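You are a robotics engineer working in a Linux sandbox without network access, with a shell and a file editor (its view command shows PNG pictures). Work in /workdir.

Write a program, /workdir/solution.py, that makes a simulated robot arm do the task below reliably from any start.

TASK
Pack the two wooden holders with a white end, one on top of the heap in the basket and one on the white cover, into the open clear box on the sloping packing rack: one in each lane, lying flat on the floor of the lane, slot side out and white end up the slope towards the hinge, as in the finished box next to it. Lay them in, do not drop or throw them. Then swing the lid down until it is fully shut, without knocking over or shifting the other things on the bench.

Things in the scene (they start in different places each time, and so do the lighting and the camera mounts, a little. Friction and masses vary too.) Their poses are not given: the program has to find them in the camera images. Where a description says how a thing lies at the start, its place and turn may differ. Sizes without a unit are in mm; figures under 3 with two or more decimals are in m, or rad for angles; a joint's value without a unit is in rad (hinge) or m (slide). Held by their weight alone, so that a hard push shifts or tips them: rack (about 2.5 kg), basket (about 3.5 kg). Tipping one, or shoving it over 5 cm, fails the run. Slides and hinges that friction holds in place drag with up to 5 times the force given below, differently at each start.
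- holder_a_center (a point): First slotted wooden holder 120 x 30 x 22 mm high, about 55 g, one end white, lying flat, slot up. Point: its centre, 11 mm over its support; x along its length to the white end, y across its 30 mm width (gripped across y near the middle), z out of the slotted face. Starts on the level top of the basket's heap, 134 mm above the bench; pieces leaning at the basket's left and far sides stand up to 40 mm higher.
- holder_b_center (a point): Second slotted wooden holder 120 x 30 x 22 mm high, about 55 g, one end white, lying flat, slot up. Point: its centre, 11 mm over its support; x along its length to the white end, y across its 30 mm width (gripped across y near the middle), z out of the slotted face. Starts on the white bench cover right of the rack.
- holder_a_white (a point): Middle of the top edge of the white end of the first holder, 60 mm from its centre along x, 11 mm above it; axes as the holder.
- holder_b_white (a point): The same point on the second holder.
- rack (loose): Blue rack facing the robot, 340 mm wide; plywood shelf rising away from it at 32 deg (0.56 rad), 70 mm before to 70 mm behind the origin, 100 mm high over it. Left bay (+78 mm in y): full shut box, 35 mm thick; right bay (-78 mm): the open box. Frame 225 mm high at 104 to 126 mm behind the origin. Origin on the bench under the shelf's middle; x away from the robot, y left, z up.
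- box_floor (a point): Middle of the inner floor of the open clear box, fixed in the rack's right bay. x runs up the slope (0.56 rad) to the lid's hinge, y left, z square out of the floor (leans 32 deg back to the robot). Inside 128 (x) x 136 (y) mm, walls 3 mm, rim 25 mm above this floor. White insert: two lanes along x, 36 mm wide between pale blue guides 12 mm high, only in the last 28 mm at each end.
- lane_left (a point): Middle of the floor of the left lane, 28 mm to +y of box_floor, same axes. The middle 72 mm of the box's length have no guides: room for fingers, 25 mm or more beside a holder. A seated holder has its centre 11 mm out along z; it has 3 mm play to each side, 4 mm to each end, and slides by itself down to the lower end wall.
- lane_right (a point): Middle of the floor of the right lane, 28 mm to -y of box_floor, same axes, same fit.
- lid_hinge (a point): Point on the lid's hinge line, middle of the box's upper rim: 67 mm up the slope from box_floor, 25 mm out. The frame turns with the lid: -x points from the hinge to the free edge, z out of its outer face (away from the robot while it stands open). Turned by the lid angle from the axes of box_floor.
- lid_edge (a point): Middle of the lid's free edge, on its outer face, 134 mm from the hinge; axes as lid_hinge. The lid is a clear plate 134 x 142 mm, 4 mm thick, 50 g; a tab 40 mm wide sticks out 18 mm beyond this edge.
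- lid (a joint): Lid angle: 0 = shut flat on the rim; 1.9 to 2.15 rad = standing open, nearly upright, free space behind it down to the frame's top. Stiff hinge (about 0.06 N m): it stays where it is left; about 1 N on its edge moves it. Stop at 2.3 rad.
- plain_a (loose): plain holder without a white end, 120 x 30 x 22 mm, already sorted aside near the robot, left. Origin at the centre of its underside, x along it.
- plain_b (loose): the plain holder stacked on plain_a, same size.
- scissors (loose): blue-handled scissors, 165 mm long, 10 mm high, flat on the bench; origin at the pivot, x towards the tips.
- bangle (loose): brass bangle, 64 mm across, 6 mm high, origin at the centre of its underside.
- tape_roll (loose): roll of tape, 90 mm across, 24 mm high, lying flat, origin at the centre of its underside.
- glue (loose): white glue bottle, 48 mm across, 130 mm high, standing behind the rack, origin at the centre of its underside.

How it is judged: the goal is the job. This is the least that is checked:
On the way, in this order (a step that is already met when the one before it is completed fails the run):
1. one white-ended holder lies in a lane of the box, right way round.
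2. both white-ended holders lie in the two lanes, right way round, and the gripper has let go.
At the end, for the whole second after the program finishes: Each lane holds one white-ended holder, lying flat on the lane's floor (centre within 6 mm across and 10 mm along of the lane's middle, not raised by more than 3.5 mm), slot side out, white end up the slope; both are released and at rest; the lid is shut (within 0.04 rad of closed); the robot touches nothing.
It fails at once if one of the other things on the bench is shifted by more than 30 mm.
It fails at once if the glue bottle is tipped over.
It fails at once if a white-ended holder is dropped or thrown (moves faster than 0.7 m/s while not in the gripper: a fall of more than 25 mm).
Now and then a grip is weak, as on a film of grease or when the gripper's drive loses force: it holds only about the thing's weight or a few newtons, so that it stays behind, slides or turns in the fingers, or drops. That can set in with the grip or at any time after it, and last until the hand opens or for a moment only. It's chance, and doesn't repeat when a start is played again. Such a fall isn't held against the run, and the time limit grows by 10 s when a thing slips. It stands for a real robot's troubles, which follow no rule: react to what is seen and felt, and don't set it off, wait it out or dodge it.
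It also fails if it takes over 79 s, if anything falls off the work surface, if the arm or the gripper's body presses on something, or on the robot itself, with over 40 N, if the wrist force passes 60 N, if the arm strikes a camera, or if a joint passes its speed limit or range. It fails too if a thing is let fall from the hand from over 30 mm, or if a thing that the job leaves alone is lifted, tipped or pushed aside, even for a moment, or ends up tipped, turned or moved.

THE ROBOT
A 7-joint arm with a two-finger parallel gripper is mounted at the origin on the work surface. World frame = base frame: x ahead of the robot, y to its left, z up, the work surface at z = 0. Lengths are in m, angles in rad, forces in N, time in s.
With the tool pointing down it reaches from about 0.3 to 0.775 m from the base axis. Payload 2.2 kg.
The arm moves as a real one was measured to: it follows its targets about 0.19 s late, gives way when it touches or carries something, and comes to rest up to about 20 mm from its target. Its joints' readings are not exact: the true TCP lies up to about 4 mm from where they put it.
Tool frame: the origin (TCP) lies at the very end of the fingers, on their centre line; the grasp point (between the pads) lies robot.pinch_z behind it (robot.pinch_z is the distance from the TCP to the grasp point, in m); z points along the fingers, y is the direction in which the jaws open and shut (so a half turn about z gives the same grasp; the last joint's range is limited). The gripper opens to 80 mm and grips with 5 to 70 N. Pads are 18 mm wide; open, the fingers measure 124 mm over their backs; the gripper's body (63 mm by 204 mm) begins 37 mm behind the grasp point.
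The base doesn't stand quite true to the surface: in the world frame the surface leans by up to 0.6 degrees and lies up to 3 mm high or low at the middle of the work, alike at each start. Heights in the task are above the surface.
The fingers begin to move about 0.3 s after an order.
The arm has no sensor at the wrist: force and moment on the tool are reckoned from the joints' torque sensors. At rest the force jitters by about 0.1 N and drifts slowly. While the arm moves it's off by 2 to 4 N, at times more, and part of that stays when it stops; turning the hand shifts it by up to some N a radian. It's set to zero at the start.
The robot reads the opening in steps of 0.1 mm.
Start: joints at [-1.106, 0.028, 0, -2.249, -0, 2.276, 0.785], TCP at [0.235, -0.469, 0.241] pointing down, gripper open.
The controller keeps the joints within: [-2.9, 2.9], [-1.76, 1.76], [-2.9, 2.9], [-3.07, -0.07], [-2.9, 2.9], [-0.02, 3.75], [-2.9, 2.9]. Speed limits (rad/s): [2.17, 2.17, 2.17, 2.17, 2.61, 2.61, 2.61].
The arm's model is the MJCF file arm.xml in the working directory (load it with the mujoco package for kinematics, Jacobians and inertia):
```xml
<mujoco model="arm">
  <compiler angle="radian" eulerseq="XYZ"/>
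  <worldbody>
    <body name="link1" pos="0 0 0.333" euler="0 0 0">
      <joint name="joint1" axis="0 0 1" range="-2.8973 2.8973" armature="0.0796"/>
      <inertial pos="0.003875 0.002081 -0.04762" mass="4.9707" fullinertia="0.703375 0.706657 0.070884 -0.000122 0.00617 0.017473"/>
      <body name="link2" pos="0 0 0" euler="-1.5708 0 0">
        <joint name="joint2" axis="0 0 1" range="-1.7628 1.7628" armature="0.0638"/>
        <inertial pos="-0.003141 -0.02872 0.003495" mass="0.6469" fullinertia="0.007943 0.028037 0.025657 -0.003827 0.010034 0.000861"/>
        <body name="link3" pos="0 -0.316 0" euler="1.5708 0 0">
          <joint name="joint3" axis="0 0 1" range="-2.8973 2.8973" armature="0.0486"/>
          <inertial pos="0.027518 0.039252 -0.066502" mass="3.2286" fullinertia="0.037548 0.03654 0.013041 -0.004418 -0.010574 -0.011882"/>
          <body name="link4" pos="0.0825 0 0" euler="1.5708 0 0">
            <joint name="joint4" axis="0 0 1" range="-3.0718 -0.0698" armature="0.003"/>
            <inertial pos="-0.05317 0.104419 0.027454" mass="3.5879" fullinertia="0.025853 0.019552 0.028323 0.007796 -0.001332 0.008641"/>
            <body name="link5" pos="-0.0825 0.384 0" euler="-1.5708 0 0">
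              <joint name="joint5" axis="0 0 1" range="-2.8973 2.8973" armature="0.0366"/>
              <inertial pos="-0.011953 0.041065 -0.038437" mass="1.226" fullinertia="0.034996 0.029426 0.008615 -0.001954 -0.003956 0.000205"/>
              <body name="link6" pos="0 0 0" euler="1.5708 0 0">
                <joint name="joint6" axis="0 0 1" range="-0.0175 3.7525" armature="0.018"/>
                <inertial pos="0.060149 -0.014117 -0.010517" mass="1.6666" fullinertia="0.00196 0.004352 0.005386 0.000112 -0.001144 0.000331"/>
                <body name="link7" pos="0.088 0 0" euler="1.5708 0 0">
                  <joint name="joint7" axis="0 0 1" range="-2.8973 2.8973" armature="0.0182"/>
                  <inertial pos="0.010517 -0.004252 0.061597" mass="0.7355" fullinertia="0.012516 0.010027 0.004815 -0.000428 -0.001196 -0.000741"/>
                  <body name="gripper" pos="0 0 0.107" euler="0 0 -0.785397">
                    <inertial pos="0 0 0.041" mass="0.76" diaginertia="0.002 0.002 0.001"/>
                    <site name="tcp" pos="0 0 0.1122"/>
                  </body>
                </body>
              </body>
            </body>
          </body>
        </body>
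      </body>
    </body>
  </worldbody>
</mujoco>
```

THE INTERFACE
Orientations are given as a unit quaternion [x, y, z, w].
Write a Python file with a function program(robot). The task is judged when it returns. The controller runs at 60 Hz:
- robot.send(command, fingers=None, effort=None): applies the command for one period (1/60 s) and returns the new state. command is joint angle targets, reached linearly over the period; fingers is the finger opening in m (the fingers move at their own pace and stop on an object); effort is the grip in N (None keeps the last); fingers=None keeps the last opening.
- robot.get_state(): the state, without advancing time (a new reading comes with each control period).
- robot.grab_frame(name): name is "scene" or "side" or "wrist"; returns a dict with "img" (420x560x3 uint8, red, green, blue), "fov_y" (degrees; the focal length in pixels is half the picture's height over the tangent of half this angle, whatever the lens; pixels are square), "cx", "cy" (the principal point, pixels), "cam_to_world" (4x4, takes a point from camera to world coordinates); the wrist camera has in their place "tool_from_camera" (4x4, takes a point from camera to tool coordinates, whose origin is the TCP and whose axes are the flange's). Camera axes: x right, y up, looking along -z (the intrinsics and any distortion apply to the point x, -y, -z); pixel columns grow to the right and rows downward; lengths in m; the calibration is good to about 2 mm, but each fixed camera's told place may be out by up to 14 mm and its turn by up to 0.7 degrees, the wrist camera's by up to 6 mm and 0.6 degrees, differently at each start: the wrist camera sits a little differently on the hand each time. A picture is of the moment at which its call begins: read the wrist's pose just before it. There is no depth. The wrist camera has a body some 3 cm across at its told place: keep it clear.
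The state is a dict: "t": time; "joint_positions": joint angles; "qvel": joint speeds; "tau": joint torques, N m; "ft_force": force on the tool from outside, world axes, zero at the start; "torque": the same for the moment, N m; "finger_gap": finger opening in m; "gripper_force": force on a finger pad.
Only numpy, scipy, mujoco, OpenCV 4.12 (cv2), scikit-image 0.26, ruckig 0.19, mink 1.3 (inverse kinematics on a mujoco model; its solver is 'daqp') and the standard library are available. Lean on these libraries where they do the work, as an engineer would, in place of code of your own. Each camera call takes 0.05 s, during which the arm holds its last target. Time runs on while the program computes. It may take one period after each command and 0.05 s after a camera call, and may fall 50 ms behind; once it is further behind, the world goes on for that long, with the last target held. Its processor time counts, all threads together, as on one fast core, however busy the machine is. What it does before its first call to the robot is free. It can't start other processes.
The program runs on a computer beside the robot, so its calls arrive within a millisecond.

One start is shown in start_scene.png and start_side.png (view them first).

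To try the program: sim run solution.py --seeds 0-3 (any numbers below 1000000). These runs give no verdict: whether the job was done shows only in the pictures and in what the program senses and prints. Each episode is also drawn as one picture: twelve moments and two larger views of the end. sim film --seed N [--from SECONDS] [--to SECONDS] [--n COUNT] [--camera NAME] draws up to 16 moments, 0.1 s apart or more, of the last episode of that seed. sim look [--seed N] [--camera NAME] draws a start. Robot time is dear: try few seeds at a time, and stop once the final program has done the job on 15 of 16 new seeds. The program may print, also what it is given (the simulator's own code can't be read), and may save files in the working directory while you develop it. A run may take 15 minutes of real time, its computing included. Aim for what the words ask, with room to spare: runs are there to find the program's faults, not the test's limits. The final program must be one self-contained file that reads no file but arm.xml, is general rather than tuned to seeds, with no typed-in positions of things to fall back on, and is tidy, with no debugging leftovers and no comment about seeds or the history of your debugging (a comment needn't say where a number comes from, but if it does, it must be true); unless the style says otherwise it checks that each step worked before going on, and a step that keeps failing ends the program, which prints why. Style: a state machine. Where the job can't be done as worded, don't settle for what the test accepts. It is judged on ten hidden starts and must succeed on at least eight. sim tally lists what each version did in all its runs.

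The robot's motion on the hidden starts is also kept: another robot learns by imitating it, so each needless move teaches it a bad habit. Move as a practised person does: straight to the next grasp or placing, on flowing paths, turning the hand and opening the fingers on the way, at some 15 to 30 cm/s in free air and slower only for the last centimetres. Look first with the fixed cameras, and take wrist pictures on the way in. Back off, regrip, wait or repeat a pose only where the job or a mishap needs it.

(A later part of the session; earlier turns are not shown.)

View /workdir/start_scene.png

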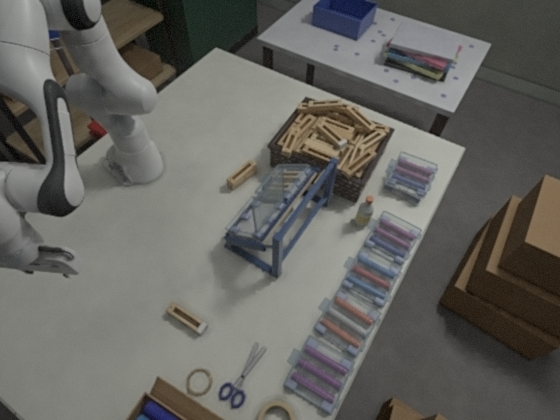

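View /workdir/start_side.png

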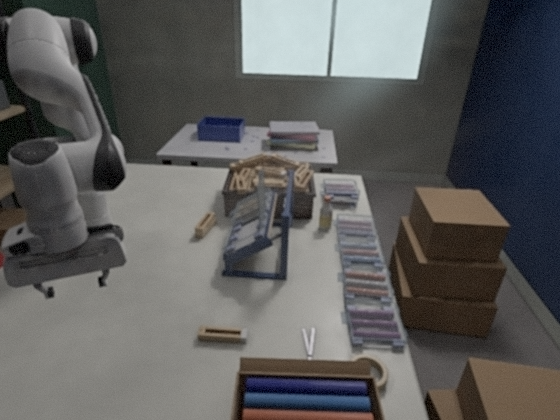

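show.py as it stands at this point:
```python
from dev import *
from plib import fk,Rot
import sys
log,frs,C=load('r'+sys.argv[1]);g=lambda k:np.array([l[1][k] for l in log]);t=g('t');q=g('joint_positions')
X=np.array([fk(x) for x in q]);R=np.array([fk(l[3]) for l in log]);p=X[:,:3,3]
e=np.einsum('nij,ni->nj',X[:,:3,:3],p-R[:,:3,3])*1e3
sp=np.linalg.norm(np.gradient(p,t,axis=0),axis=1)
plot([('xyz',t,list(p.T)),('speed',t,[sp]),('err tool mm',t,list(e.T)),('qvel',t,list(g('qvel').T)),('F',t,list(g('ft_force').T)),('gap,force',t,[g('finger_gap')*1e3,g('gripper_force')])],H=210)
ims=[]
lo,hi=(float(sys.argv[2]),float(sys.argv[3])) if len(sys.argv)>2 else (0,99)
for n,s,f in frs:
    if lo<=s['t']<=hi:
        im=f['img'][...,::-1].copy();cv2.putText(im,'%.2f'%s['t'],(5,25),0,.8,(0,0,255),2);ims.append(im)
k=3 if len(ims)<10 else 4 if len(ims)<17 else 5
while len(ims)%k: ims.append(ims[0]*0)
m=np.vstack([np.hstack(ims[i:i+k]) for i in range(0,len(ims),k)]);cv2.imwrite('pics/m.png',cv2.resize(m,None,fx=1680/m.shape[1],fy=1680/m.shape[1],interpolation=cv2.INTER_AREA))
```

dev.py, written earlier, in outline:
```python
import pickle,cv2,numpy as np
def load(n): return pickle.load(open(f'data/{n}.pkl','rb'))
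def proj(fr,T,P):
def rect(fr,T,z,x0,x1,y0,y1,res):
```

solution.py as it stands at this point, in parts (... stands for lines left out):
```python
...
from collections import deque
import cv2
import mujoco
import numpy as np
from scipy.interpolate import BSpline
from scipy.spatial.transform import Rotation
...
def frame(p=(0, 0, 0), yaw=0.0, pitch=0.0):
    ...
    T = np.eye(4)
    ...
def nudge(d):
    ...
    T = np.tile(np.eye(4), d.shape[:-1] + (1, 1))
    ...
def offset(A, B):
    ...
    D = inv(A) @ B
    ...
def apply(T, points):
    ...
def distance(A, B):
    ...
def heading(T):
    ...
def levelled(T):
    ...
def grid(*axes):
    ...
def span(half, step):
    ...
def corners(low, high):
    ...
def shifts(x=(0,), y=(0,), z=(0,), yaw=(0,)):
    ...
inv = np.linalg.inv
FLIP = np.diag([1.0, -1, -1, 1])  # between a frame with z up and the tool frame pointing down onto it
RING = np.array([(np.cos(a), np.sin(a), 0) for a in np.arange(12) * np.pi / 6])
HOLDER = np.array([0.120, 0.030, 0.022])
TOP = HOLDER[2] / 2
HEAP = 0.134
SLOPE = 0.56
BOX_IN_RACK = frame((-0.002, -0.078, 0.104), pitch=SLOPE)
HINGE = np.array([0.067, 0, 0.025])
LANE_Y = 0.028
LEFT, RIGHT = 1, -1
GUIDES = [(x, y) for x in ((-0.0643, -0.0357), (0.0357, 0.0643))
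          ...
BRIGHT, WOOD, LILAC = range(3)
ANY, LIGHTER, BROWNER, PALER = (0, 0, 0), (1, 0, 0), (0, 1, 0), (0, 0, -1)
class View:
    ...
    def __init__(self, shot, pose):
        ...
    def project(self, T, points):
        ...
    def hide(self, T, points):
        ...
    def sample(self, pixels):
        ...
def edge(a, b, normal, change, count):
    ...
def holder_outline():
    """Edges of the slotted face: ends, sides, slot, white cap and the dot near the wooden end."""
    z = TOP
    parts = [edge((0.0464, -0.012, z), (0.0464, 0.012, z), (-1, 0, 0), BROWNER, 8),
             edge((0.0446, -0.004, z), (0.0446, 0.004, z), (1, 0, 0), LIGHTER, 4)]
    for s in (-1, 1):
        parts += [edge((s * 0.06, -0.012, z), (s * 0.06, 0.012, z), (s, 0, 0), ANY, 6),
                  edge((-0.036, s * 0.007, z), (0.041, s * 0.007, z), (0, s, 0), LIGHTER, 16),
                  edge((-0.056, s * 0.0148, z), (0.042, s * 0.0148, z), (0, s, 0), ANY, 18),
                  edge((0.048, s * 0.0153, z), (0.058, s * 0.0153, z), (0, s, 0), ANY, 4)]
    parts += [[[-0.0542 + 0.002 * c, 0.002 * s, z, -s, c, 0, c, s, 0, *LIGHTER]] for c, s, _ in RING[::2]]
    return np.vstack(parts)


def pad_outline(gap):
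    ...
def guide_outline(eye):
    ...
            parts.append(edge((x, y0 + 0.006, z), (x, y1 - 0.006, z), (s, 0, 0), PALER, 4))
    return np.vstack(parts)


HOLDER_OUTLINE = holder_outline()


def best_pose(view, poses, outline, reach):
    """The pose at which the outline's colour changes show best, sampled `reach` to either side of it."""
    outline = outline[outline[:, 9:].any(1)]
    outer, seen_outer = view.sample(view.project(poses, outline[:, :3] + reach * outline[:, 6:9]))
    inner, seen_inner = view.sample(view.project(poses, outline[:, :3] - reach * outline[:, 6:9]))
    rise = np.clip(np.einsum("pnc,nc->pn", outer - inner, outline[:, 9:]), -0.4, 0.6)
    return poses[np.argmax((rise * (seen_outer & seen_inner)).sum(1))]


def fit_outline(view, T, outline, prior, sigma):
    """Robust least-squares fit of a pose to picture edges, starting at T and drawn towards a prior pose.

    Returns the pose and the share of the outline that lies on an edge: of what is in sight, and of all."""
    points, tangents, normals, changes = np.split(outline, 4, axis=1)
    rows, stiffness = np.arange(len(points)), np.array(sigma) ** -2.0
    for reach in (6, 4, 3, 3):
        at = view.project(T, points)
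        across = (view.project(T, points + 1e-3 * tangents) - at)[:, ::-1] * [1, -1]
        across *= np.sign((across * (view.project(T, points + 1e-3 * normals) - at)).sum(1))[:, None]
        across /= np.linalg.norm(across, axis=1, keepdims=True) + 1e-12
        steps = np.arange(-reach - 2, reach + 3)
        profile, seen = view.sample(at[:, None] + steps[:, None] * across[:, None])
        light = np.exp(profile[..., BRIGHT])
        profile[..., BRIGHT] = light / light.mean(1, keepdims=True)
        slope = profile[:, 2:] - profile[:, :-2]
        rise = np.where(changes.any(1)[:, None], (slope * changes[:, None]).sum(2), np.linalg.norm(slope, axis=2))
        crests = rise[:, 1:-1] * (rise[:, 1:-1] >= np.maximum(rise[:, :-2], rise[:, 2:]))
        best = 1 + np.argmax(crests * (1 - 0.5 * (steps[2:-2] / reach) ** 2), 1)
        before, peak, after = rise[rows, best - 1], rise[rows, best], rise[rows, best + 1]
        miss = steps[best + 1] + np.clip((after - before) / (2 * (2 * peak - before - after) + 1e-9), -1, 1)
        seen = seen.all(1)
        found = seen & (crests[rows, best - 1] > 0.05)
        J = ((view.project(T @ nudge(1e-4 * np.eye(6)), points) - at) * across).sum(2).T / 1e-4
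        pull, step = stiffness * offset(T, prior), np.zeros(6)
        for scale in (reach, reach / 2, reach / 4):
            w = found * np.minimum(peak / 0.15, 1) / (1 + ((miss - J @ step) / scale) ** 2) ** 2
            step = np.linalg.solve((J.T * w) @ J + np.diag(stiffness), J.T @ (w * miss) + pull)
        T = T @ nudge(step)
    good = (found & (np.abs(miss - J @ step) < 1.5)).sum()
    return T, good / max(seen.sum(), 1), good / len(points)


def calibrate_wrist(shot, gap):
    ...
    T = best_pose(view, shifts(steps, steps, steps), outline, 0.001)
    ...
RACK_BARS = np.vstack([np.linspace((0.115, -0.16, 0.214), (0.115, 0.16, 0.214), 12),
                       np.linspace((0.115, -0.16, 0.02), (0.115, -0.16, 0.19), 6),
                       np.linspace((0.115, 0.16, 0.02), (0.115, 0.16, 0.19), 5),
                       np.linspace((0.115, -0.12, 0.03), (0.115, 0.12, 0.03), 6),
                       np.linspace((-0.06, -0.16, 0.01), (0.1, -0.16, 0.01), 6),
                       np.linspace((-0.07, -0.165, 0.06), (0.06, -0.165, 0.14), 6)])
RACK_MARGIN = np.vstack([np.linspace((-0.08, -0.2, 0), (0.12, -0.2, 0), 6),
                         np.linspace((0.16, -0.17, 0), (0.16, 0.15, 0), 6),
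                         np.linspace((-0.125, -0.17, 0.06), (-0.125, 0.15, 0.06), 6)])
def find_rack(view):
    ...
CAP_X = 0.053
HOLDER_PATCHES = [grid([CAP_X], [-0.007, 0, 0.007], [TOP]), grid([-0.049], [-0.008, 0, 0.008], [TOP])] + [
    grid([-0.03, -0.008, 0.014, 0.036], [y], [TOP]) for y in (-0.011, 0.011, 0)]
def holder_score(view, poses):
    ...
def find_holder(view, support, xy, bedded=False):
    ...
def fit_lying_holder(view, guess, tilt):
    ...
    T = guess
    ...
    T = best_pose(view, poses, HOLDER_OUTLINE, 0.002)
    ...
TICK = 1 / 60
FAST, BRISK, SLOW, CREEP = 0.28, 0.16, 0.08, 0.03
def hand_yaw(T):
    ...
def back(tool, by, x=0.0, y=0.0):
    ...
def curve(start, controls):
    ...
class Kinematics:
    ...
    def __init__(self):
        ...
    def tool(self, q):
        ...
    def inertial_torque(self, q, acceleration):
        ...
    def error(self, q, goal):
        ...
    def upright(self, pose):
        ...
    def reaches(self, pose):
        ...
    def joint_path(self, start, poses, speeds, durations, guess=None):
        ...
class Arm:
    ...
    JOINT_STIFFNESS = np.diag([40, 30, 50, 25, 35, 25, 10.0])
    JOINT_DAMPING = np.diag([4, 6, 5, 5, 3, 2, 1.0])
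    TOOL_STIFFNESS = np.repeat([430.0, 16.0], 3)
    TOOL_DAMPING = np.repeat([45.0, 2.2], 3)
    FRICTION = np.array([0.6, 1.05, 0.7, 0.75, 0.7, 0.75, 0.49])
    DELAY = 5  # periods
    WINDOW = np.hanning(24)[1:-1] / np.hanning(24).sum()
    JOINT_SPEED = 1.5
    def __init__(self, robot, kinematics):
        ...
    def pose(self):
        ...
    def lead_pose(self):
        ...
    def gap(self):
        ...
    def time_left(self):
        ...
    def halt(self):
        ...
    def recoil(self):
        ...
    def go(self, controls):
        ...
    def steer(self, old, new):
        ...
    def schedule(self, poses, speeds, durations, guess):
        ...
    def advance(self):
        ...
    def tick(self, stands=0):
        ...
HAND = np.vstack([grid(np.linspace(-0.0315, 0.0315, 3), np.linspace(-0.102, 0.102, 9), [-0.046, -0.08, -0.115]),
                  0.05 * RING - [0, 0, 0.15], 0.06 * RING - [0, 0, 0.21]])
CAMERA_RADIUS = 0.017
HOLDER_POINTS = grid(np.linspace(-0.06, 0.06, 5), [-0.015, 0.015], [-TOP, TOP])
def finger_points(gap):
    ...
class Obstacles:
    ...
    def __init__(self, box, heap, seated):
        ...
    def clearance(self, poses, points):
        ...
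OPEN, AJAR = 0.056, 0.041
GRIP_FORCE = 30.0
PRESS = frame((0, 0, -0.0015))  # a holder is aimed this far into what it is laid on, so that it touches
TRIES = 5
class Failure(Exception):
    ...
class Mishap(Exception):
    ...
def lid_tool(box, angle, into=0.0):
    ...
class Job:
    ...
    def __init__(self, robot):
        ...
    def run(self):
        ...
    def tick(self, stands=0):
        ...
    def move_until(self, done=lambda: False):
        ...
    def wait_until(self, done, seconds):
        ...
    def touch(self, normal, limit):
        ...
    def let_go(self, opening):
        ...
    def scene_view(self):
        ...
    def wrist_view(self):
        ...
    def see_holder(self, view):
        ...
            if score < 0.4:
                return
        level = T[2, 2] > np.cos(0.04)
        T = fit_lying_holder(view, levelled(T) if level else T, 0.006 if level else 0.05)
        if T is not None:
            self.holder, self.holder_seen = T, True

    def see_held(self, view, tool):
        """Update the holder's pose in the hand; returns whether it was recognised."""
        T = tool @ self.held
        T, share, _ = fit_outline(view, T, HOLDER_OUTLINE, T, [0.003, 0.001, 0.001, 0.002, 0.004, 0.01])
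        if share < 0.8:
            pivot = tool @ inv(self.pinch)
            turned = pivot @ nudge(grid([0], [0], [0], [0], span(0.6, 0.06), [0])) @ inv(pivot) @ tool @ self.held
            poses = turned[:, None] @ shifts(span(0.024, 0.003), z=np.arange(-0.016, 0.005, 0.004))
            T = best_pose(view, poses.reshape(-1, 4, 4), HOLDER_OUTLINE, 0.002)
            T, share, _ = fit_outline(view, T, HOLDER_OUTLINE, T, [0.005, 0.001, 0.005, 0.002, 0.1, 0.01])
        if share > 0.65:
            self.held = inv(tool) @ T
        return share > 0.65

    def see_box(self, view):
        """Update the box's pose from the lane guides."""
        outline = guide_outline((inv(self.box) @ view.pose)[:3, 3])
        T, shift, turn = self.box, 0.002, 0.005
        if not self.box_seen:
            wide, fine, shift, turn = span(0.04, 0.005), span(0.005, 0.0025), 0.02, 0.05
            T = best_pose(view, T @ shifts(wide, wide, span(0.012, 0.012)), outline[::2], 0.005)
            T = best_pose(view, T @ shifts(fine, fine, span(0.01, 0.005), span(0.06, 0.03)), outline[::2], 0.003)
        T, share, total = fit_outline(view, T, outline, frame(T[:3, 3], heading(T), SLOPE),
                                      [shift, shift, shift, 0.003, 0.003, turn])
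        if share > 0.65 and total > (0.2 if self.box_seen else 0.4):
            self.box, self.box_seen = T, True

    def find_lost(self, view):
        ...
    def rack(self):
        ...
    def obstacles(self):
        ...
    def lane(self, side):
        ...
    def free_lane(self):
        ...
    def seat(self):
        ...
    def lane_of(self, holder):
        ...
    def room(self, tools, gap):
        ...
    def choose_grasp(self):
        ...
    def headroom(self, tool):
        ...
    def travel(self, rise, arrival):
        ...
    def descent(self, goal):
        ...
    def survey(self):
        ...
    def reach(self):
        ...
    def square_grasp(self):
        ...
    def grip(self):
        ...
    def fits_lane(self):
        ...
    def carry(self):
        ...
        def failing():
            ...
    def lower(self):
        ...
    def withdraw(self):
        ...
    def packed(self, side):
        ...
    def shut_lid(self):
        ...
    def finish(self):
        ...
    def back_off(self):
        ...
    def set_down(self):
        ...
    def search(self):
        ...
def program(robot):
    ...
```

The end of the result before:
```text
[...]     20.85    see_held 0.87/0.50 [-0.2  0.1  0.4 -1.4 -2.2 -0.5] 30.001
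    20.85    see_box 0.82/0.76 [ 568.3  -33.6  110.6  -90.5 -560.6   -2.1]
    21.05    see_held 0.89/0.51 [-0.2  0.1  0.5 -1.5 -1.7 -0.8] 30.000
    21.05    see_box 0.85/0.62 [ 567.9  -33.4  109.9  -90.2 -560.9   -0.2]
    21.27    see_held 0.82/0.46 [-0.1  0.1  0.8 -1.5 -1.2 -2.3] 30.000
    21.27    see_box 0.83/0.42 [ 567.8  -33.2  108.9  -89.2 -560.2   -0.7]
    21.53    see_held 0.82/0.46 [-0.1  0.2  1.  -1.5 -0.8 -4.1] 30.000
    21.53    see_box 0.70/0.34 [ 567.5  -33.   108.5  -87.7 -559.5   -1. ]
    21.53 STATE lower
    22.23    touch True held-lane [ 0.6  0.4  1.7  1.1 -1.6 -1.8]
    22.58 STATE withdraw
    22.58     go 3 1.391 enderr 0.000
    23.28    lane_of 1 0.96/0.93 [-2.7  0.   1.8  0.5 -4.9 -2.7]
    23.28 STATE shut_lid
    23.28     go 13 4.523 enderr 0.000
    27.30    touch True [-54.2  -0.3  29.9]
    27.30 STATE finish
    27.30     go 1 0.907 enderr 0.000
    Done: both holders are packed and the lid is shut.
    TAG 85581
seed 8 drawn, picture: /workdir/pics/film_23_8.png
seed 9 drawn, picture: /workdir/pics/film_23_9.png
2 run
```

```bash
cd /workdir; python show.py 9 11 18
```

View /workdir/pics/m.png

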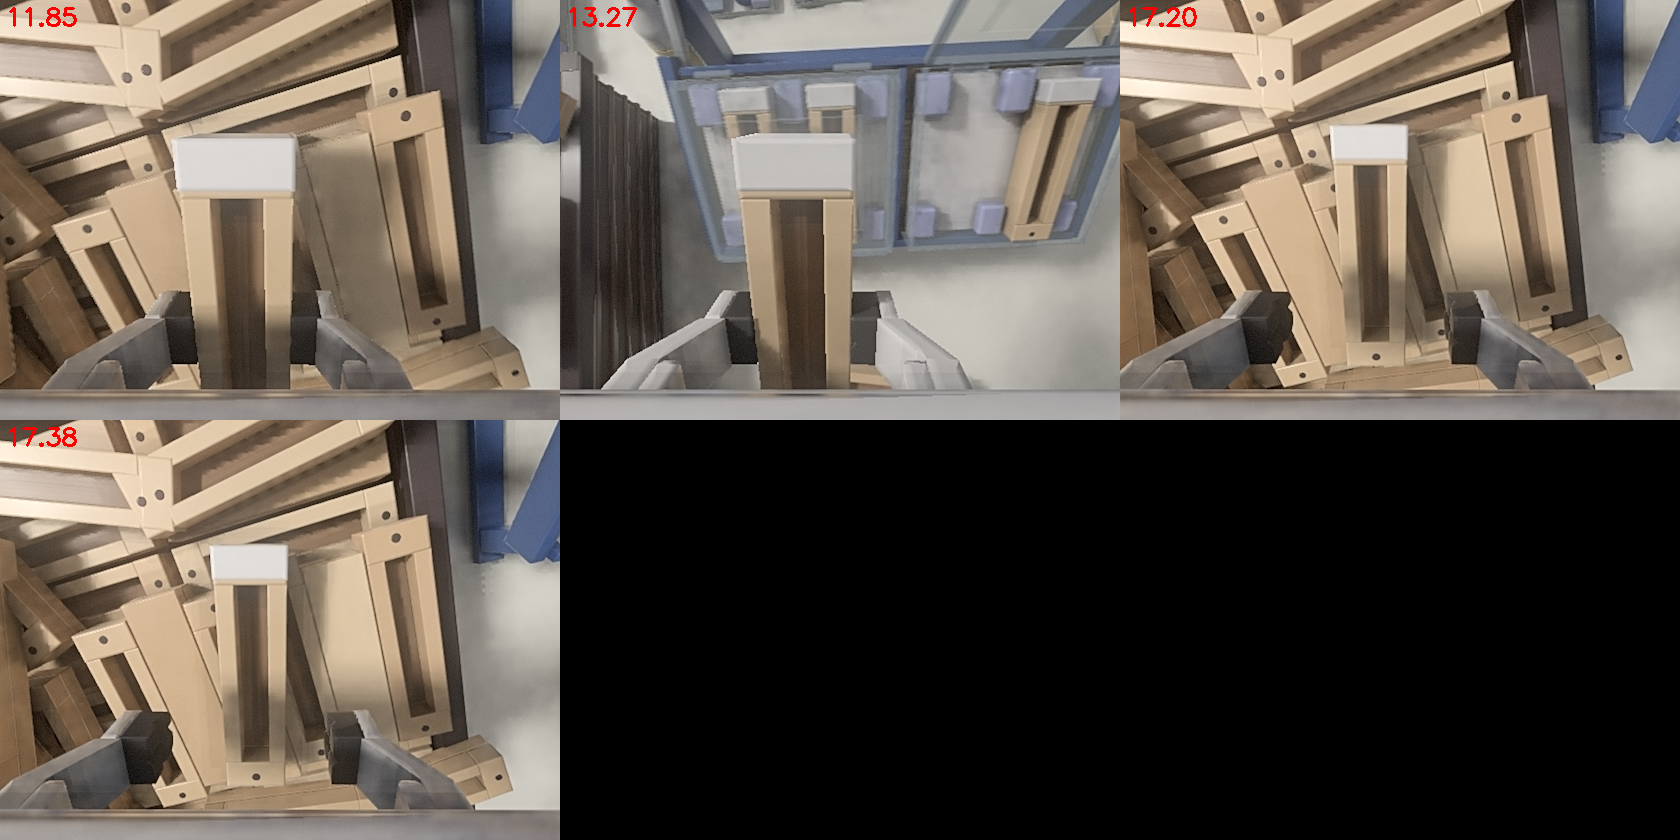

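```bash
cd /workdir; python - <<'E'
s=open('solution.py').read()
def rep(a,b,n=1):
    global s
    assert s.count(a)>=1,a
    s=s.replace(a,b)
rep('''edge((0.0464, -0.012, z), (0.0464, 0.012, z)''','''edge((0.0466, -0.012, z), (0.0466, 0.012, z)''')
rep('''edge((0.0446, -0.004, z), (0.0446, 0.004, z)''','''edge((0.0448, -0.004, z), (0.0448, 0.004, z)''')
rep('''edge((s * 0.06, -0.012, z), (s * 0.06, 0.012, z)''','''edge((s * 0.0602, -0.012, z), (s * 0.0602, 0.012, z)''')
rep('s * 0.0148','s * 0.015');rep('s * 0.0153','s * 0.0154');rep('-0.0542 +','-0.0544 +')
a=s.index('def best_pose');b=s.index('def fit_outline')
s=s[:a]+'''def ranked(view, poses, outline, reach):
    """The poses in order of how well the outline's colour changes show, sampled `reach` to either side of it."""
    outer, seen_outer = view.sample(view.project(poses, outline[:, :3] + reach * outline[:, 6:9]))
    inner, seen_inner = view.sample(view.project(poses, outline[:, :3] - reach * outline[:, 6:9]))
    change = outer - inner
    rise = np.where(outline[:, 9:].any(1), np.einsum("pnc,nc->pn", change, outline[:, 9:]),
                    0.7 * np.sqrt(np.einsum("pnc,pnc->pn", change, change)))
    return poses[np.argsort(-(np.clip(rise, -0.4, 0.4) * (seen_outer & seen_inner)).sum(1))]


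'''+s[b:]
import re
s=re.sub(r'best_pose\((.*)\)\n',r'ranked(\1)[0]\n',s)
a=s.index('    def see_held');b=s.index('    def see_box')
s=s[:a]+'''    def see_held(self, view, tool):
        """Update the holder's pose in the hand; returns whether it was recognised."""
        T = tool @ self.held
        best, share, total = fit_outline(view, T, HOLDER_OUTLINE, T, [0.003, 0.001, 0.001, 0.002, 0.004, 0.01])
        if share < 0.8:
            pivot = tool @ inv(self.pinch)
            turned = pivot @ nudge(grid([0], [0], [0], [0], span(0.6, 0.075), [0])) @ inv(pivot) @ T
            poses = turned[:, None] @ shifts(span(0.024, 0.003), z=np.arange(-0.015, 0.004, 0.003))
            for start in ranked(view, poses.reshape(-1, 4, 4), HOLDER_OUTLINE[::2], 0.0013)[:4]:
                fit = fit_outline(view, start, HOLDER_OUTLINE, start, [0.005, 0.001, 0.005, 0.002, 0.1, 0.01])
                if fit[1] > share + 0.08:
                    best, share, total = fit
        if share > 0.6 and total > 0.25:
            self.held = inv(tool) @ best
            return True
        return False

'''+s[b:]
open('solution.py','w').write(s)
E
cat > off.py <<'E'
from dev import load
import solution as S,numpy as np,cv2,time
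from solution import *
np.set_printoptions(precision=1,suppress=True,linewidth=170)
K=Kinematics()
class Rb:
    pinch_z=.0088
    def __init__(s): s.st=dict(t=0,joint_positions=np.zeros(7));s.f=None
    def get_state(s): return s.st
    def grab_frame(s,n): return s.f
last=[]
_f=S.fit_outline
def fo(*a):
    r=_f(*a);last.append(round(float(r[1]),2));return r
S.fit_outline=fo
J=Job(Rb());J.tick=lambda stands=0:None
def wview(st,f,C):
    J.arm.state=st;J.robot.f=f;J.camera=C;J.told_camera=f['tool_from_camera'];return J.wrist_view()
def overlay(img,view,T,k=1.5,o=None):
    im=cv2.resize(img[...,::-1],None,fx=k,fy=k,interpolation=cv2.INTER_CUBIC)
    if T is not None:
        for p in view.project(T,(HOLDER_OUTLINE if o is None else o)[:,:3]): cv2.circle(im,tuple(((p+.5)*k).astype(int)),1,(0,0,255),-1)
    return im
E
cat > t6.py <<'E'
from off import *
from off import J
rng=np.random.default_rng(1);bad=0;n_=0;sh=[];T_=[]
for s in range(2,10):
    log,frs,C=load(f'r{s}');H0=None
    for n,st,f in frs:
        if n=='wrist' and st['gripper_force']>20:
            v,tool=wview(st,f,C)
            if H0 is None: J.held=inv(frame((-0.006,0,-.0035))@FLIP if s<8 else J.square_grasp)
            else: J.held=H0
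            last.clear();ok=J.see_held(v,tool);H0=J.held;sh.append(last[0])
            if len(last)>1 or not ok: print(s,st['t'],ok,last,offset(inv(J.square_grasp),H0)*1e3)
            p=inv(J.pinch);d=np.array([rng.uniform(-.015,.015),0,rng.uniform(-.012,0),0,rng.uniform(-.5,.5),0])
            J.held=p@nudge(d*[0,0,0,0,1,0])@inv(p)@H0@frame((d[0],0,-d[2]));last.clear();t=time.time();ok=J.see_held(v,tool);T_.append(time.time()-t);e=offset(H0,J.held)*1e3;n_+=1
            if not ok or np.abs(e[:3]).max()>2 or abs(e[4])>50: bad+=1;print('   perturbed',s,st['t'],ok,last,d*1e3,e)
        elif n=='wrist': H0=None
print(bad,n_,np.sort(sh)[:12],np.mean(T_))
E
OMP_NUM_THREADS=1 python t6.py
```

```text
2 11.3833 True [0.79, 0.7, 0.9, 0.68, 0.94] [  1.1   0.2  -4.6  -0.  -14.9   0.4]
   perturbed 2 12.9333 True [0.46, 0.66, 0.63, 0.74, 0.57] [ -6.6   0.   -6.2   0.  480.7   0. ] [   3.6   -0.1    1.2    0.4 -123.4   -3.5]
   perturbed 2 13.1167 True [0.59, 0.86, 0.81, 0.6, 0.52] [13.8  0.  -3.3  0.  41.2  0. ] [  1.6  -0.    0.   -0.  -60.8   1.5]
   perturbed 2 13.8 True [0.27, 0.75, 0.75, 0.57, 0.73] [  8.3   0.   -4.6   0.  417.3   0. ] [   5.1    0.3   -5.9    1.4 -239.9   -8.6]
   perturbed 3 12.8 True [0.57, 0.76, 0.79, 0.72, 0.82] [ 10.8   0.   -1.5   0.  -28.1   0. ] [   2.6    0.3   -5.     0.2 -157.7   -2.9]
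4 10.975 True [0.75, 0.64, 0.59, 0.83, 0.57] [ 2.   0.  -5.4 -0.   1.1  1.1]
   perturbed 4 10.975 True [0.31, 0.64, 0.81, 0.81, 0.71] [   5.7    0.    -9.9    0.  -103.7    0. ] [   1.7    0.3   -6.     0.  -122.6   -3.6]
   perturbed 4 12.925 True [0.36, 0.76, 0.64, 0.7, 0.76] [ 11.    0.   -4.4   0.  310.3   0. ] [   4.     0.4   -6.5    1.6 -219.    -9. ]
   perturbed 4 13.1917 True [0.5, 0.71, 0.73, 0.76, 0.78] [  -4.7    0.    -5.5    0.  -303.7    0. ] [   4.7    0.4   -5.2    1.8 -237.3  -11.2]
   perturbed 5 5.4417 True [0.46, 0.81, 0.8, 0.78, 0.64] [  2.6   0.   -1.9   0.  226.5   0. ] [   3.5    0.4   -8.     0.5 -213.6   -6.9]
   perturbed 5 5.7083 True [0.59, 0.68, 0.76, 0.7, 0.67] [  -4.     0.    -6.6    0.  -132.3    0. ] [   5.4    0.4   -6.9   -0.1 -276.8   -4.2]
   perturbed 5 13.4083 True [0.37, 0.75, 0.85, 0.74, 0.74] [ 14.2   0.   -2.7   0.  291.1   0. ] [  1.2   0.1  -2.    0.4 -83.9   0.2]
   perturbed 5 13.625 True [0.3, 0.71, 0.74, 0.74, 0.72] [  7.8   0.   -4.8   0.  417.7   0. ] [   4.1    0.4   -8.3    2.4 -237.8   -7.5]
   perturbed 7 5.175 True [0.86] [ -1.6   0.   -7.5   0.  -22.9   0. ] [-0.1 -0.3  2.3 -0.2 26.5  2.8]
   perturbed 7 12.7417 True [0.48, 0.74, 0.64, 0.78, 0.53] [ 10.8   0.   -3.2   0.  101.8   0. ] [   3.5    0.4   -5.2    0.8 -191.2   -9.6]
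   perturbed 7 13.4417 True [0.38, 0.75, 0.75, 0.79, 0.64] [  8.2   0.   -5.6   0.  111.6   0. ] [   2.6    0.4   -3.9    0.8 -147.7  -12.3]
   perturbed 8 5.2 True [0.3, 0.68, 0.76, 0.77, 0.71] [  1.1   0.   -6.6   0.  457.3   0. ] [   2.5    0.4   -4.4    0.5 -143.3   -8.4]
   perturbed 8 12.8167 True [0.31, 0.91, 0.7, 0.8, 0.97] [ -11.5    0.    -7.7    0.  -406.4    0. ] [  2.1  -0.1   1.1  -0.6 -73.4  -1.1]
   perturbed 9 5.5833 True [0.43, 0.69, 0.7, 0.7, 0.7] [  13.9    0.    -3.     0.  -162.1    0. ] [   3.7    0.2   -7.6    0.1 -208.4   -2.5]
9 13.2667 True [0.75, 0.58, 0.52, 0.59, 0.55] [-1.8  0.2 -1.5 -0.1  1.1  3.1]
9 20.6 True [0.74, 0.71, 0.49, 0.63, 0.67] [-0.7  0.1 -0.5 -0.1  0.3  3.9]
   perturbed 9 21.0 True [0.37, 0.69, 0.66, 0.64, 0.72] [  9.2   0.   -2.6   0.  415.3   0. ] [   3.5    0.3   -7.7    0.4 -204.1   -6.3]
   perturbed 9 21.2167 True [0.47, 0.68, 0.68, 0.7, 0.57] [   5.1    0.    -3.7    0.  -336.3    0. ] [   4.4    0.3   -8.5    1.5 -238.5   -9.2]
19 98 [0.7 0.8 0.8 0.8 0.8 0.8 0.8 0.8 0.8 0.8 0.8 0.8] 0.038777190811780035
```

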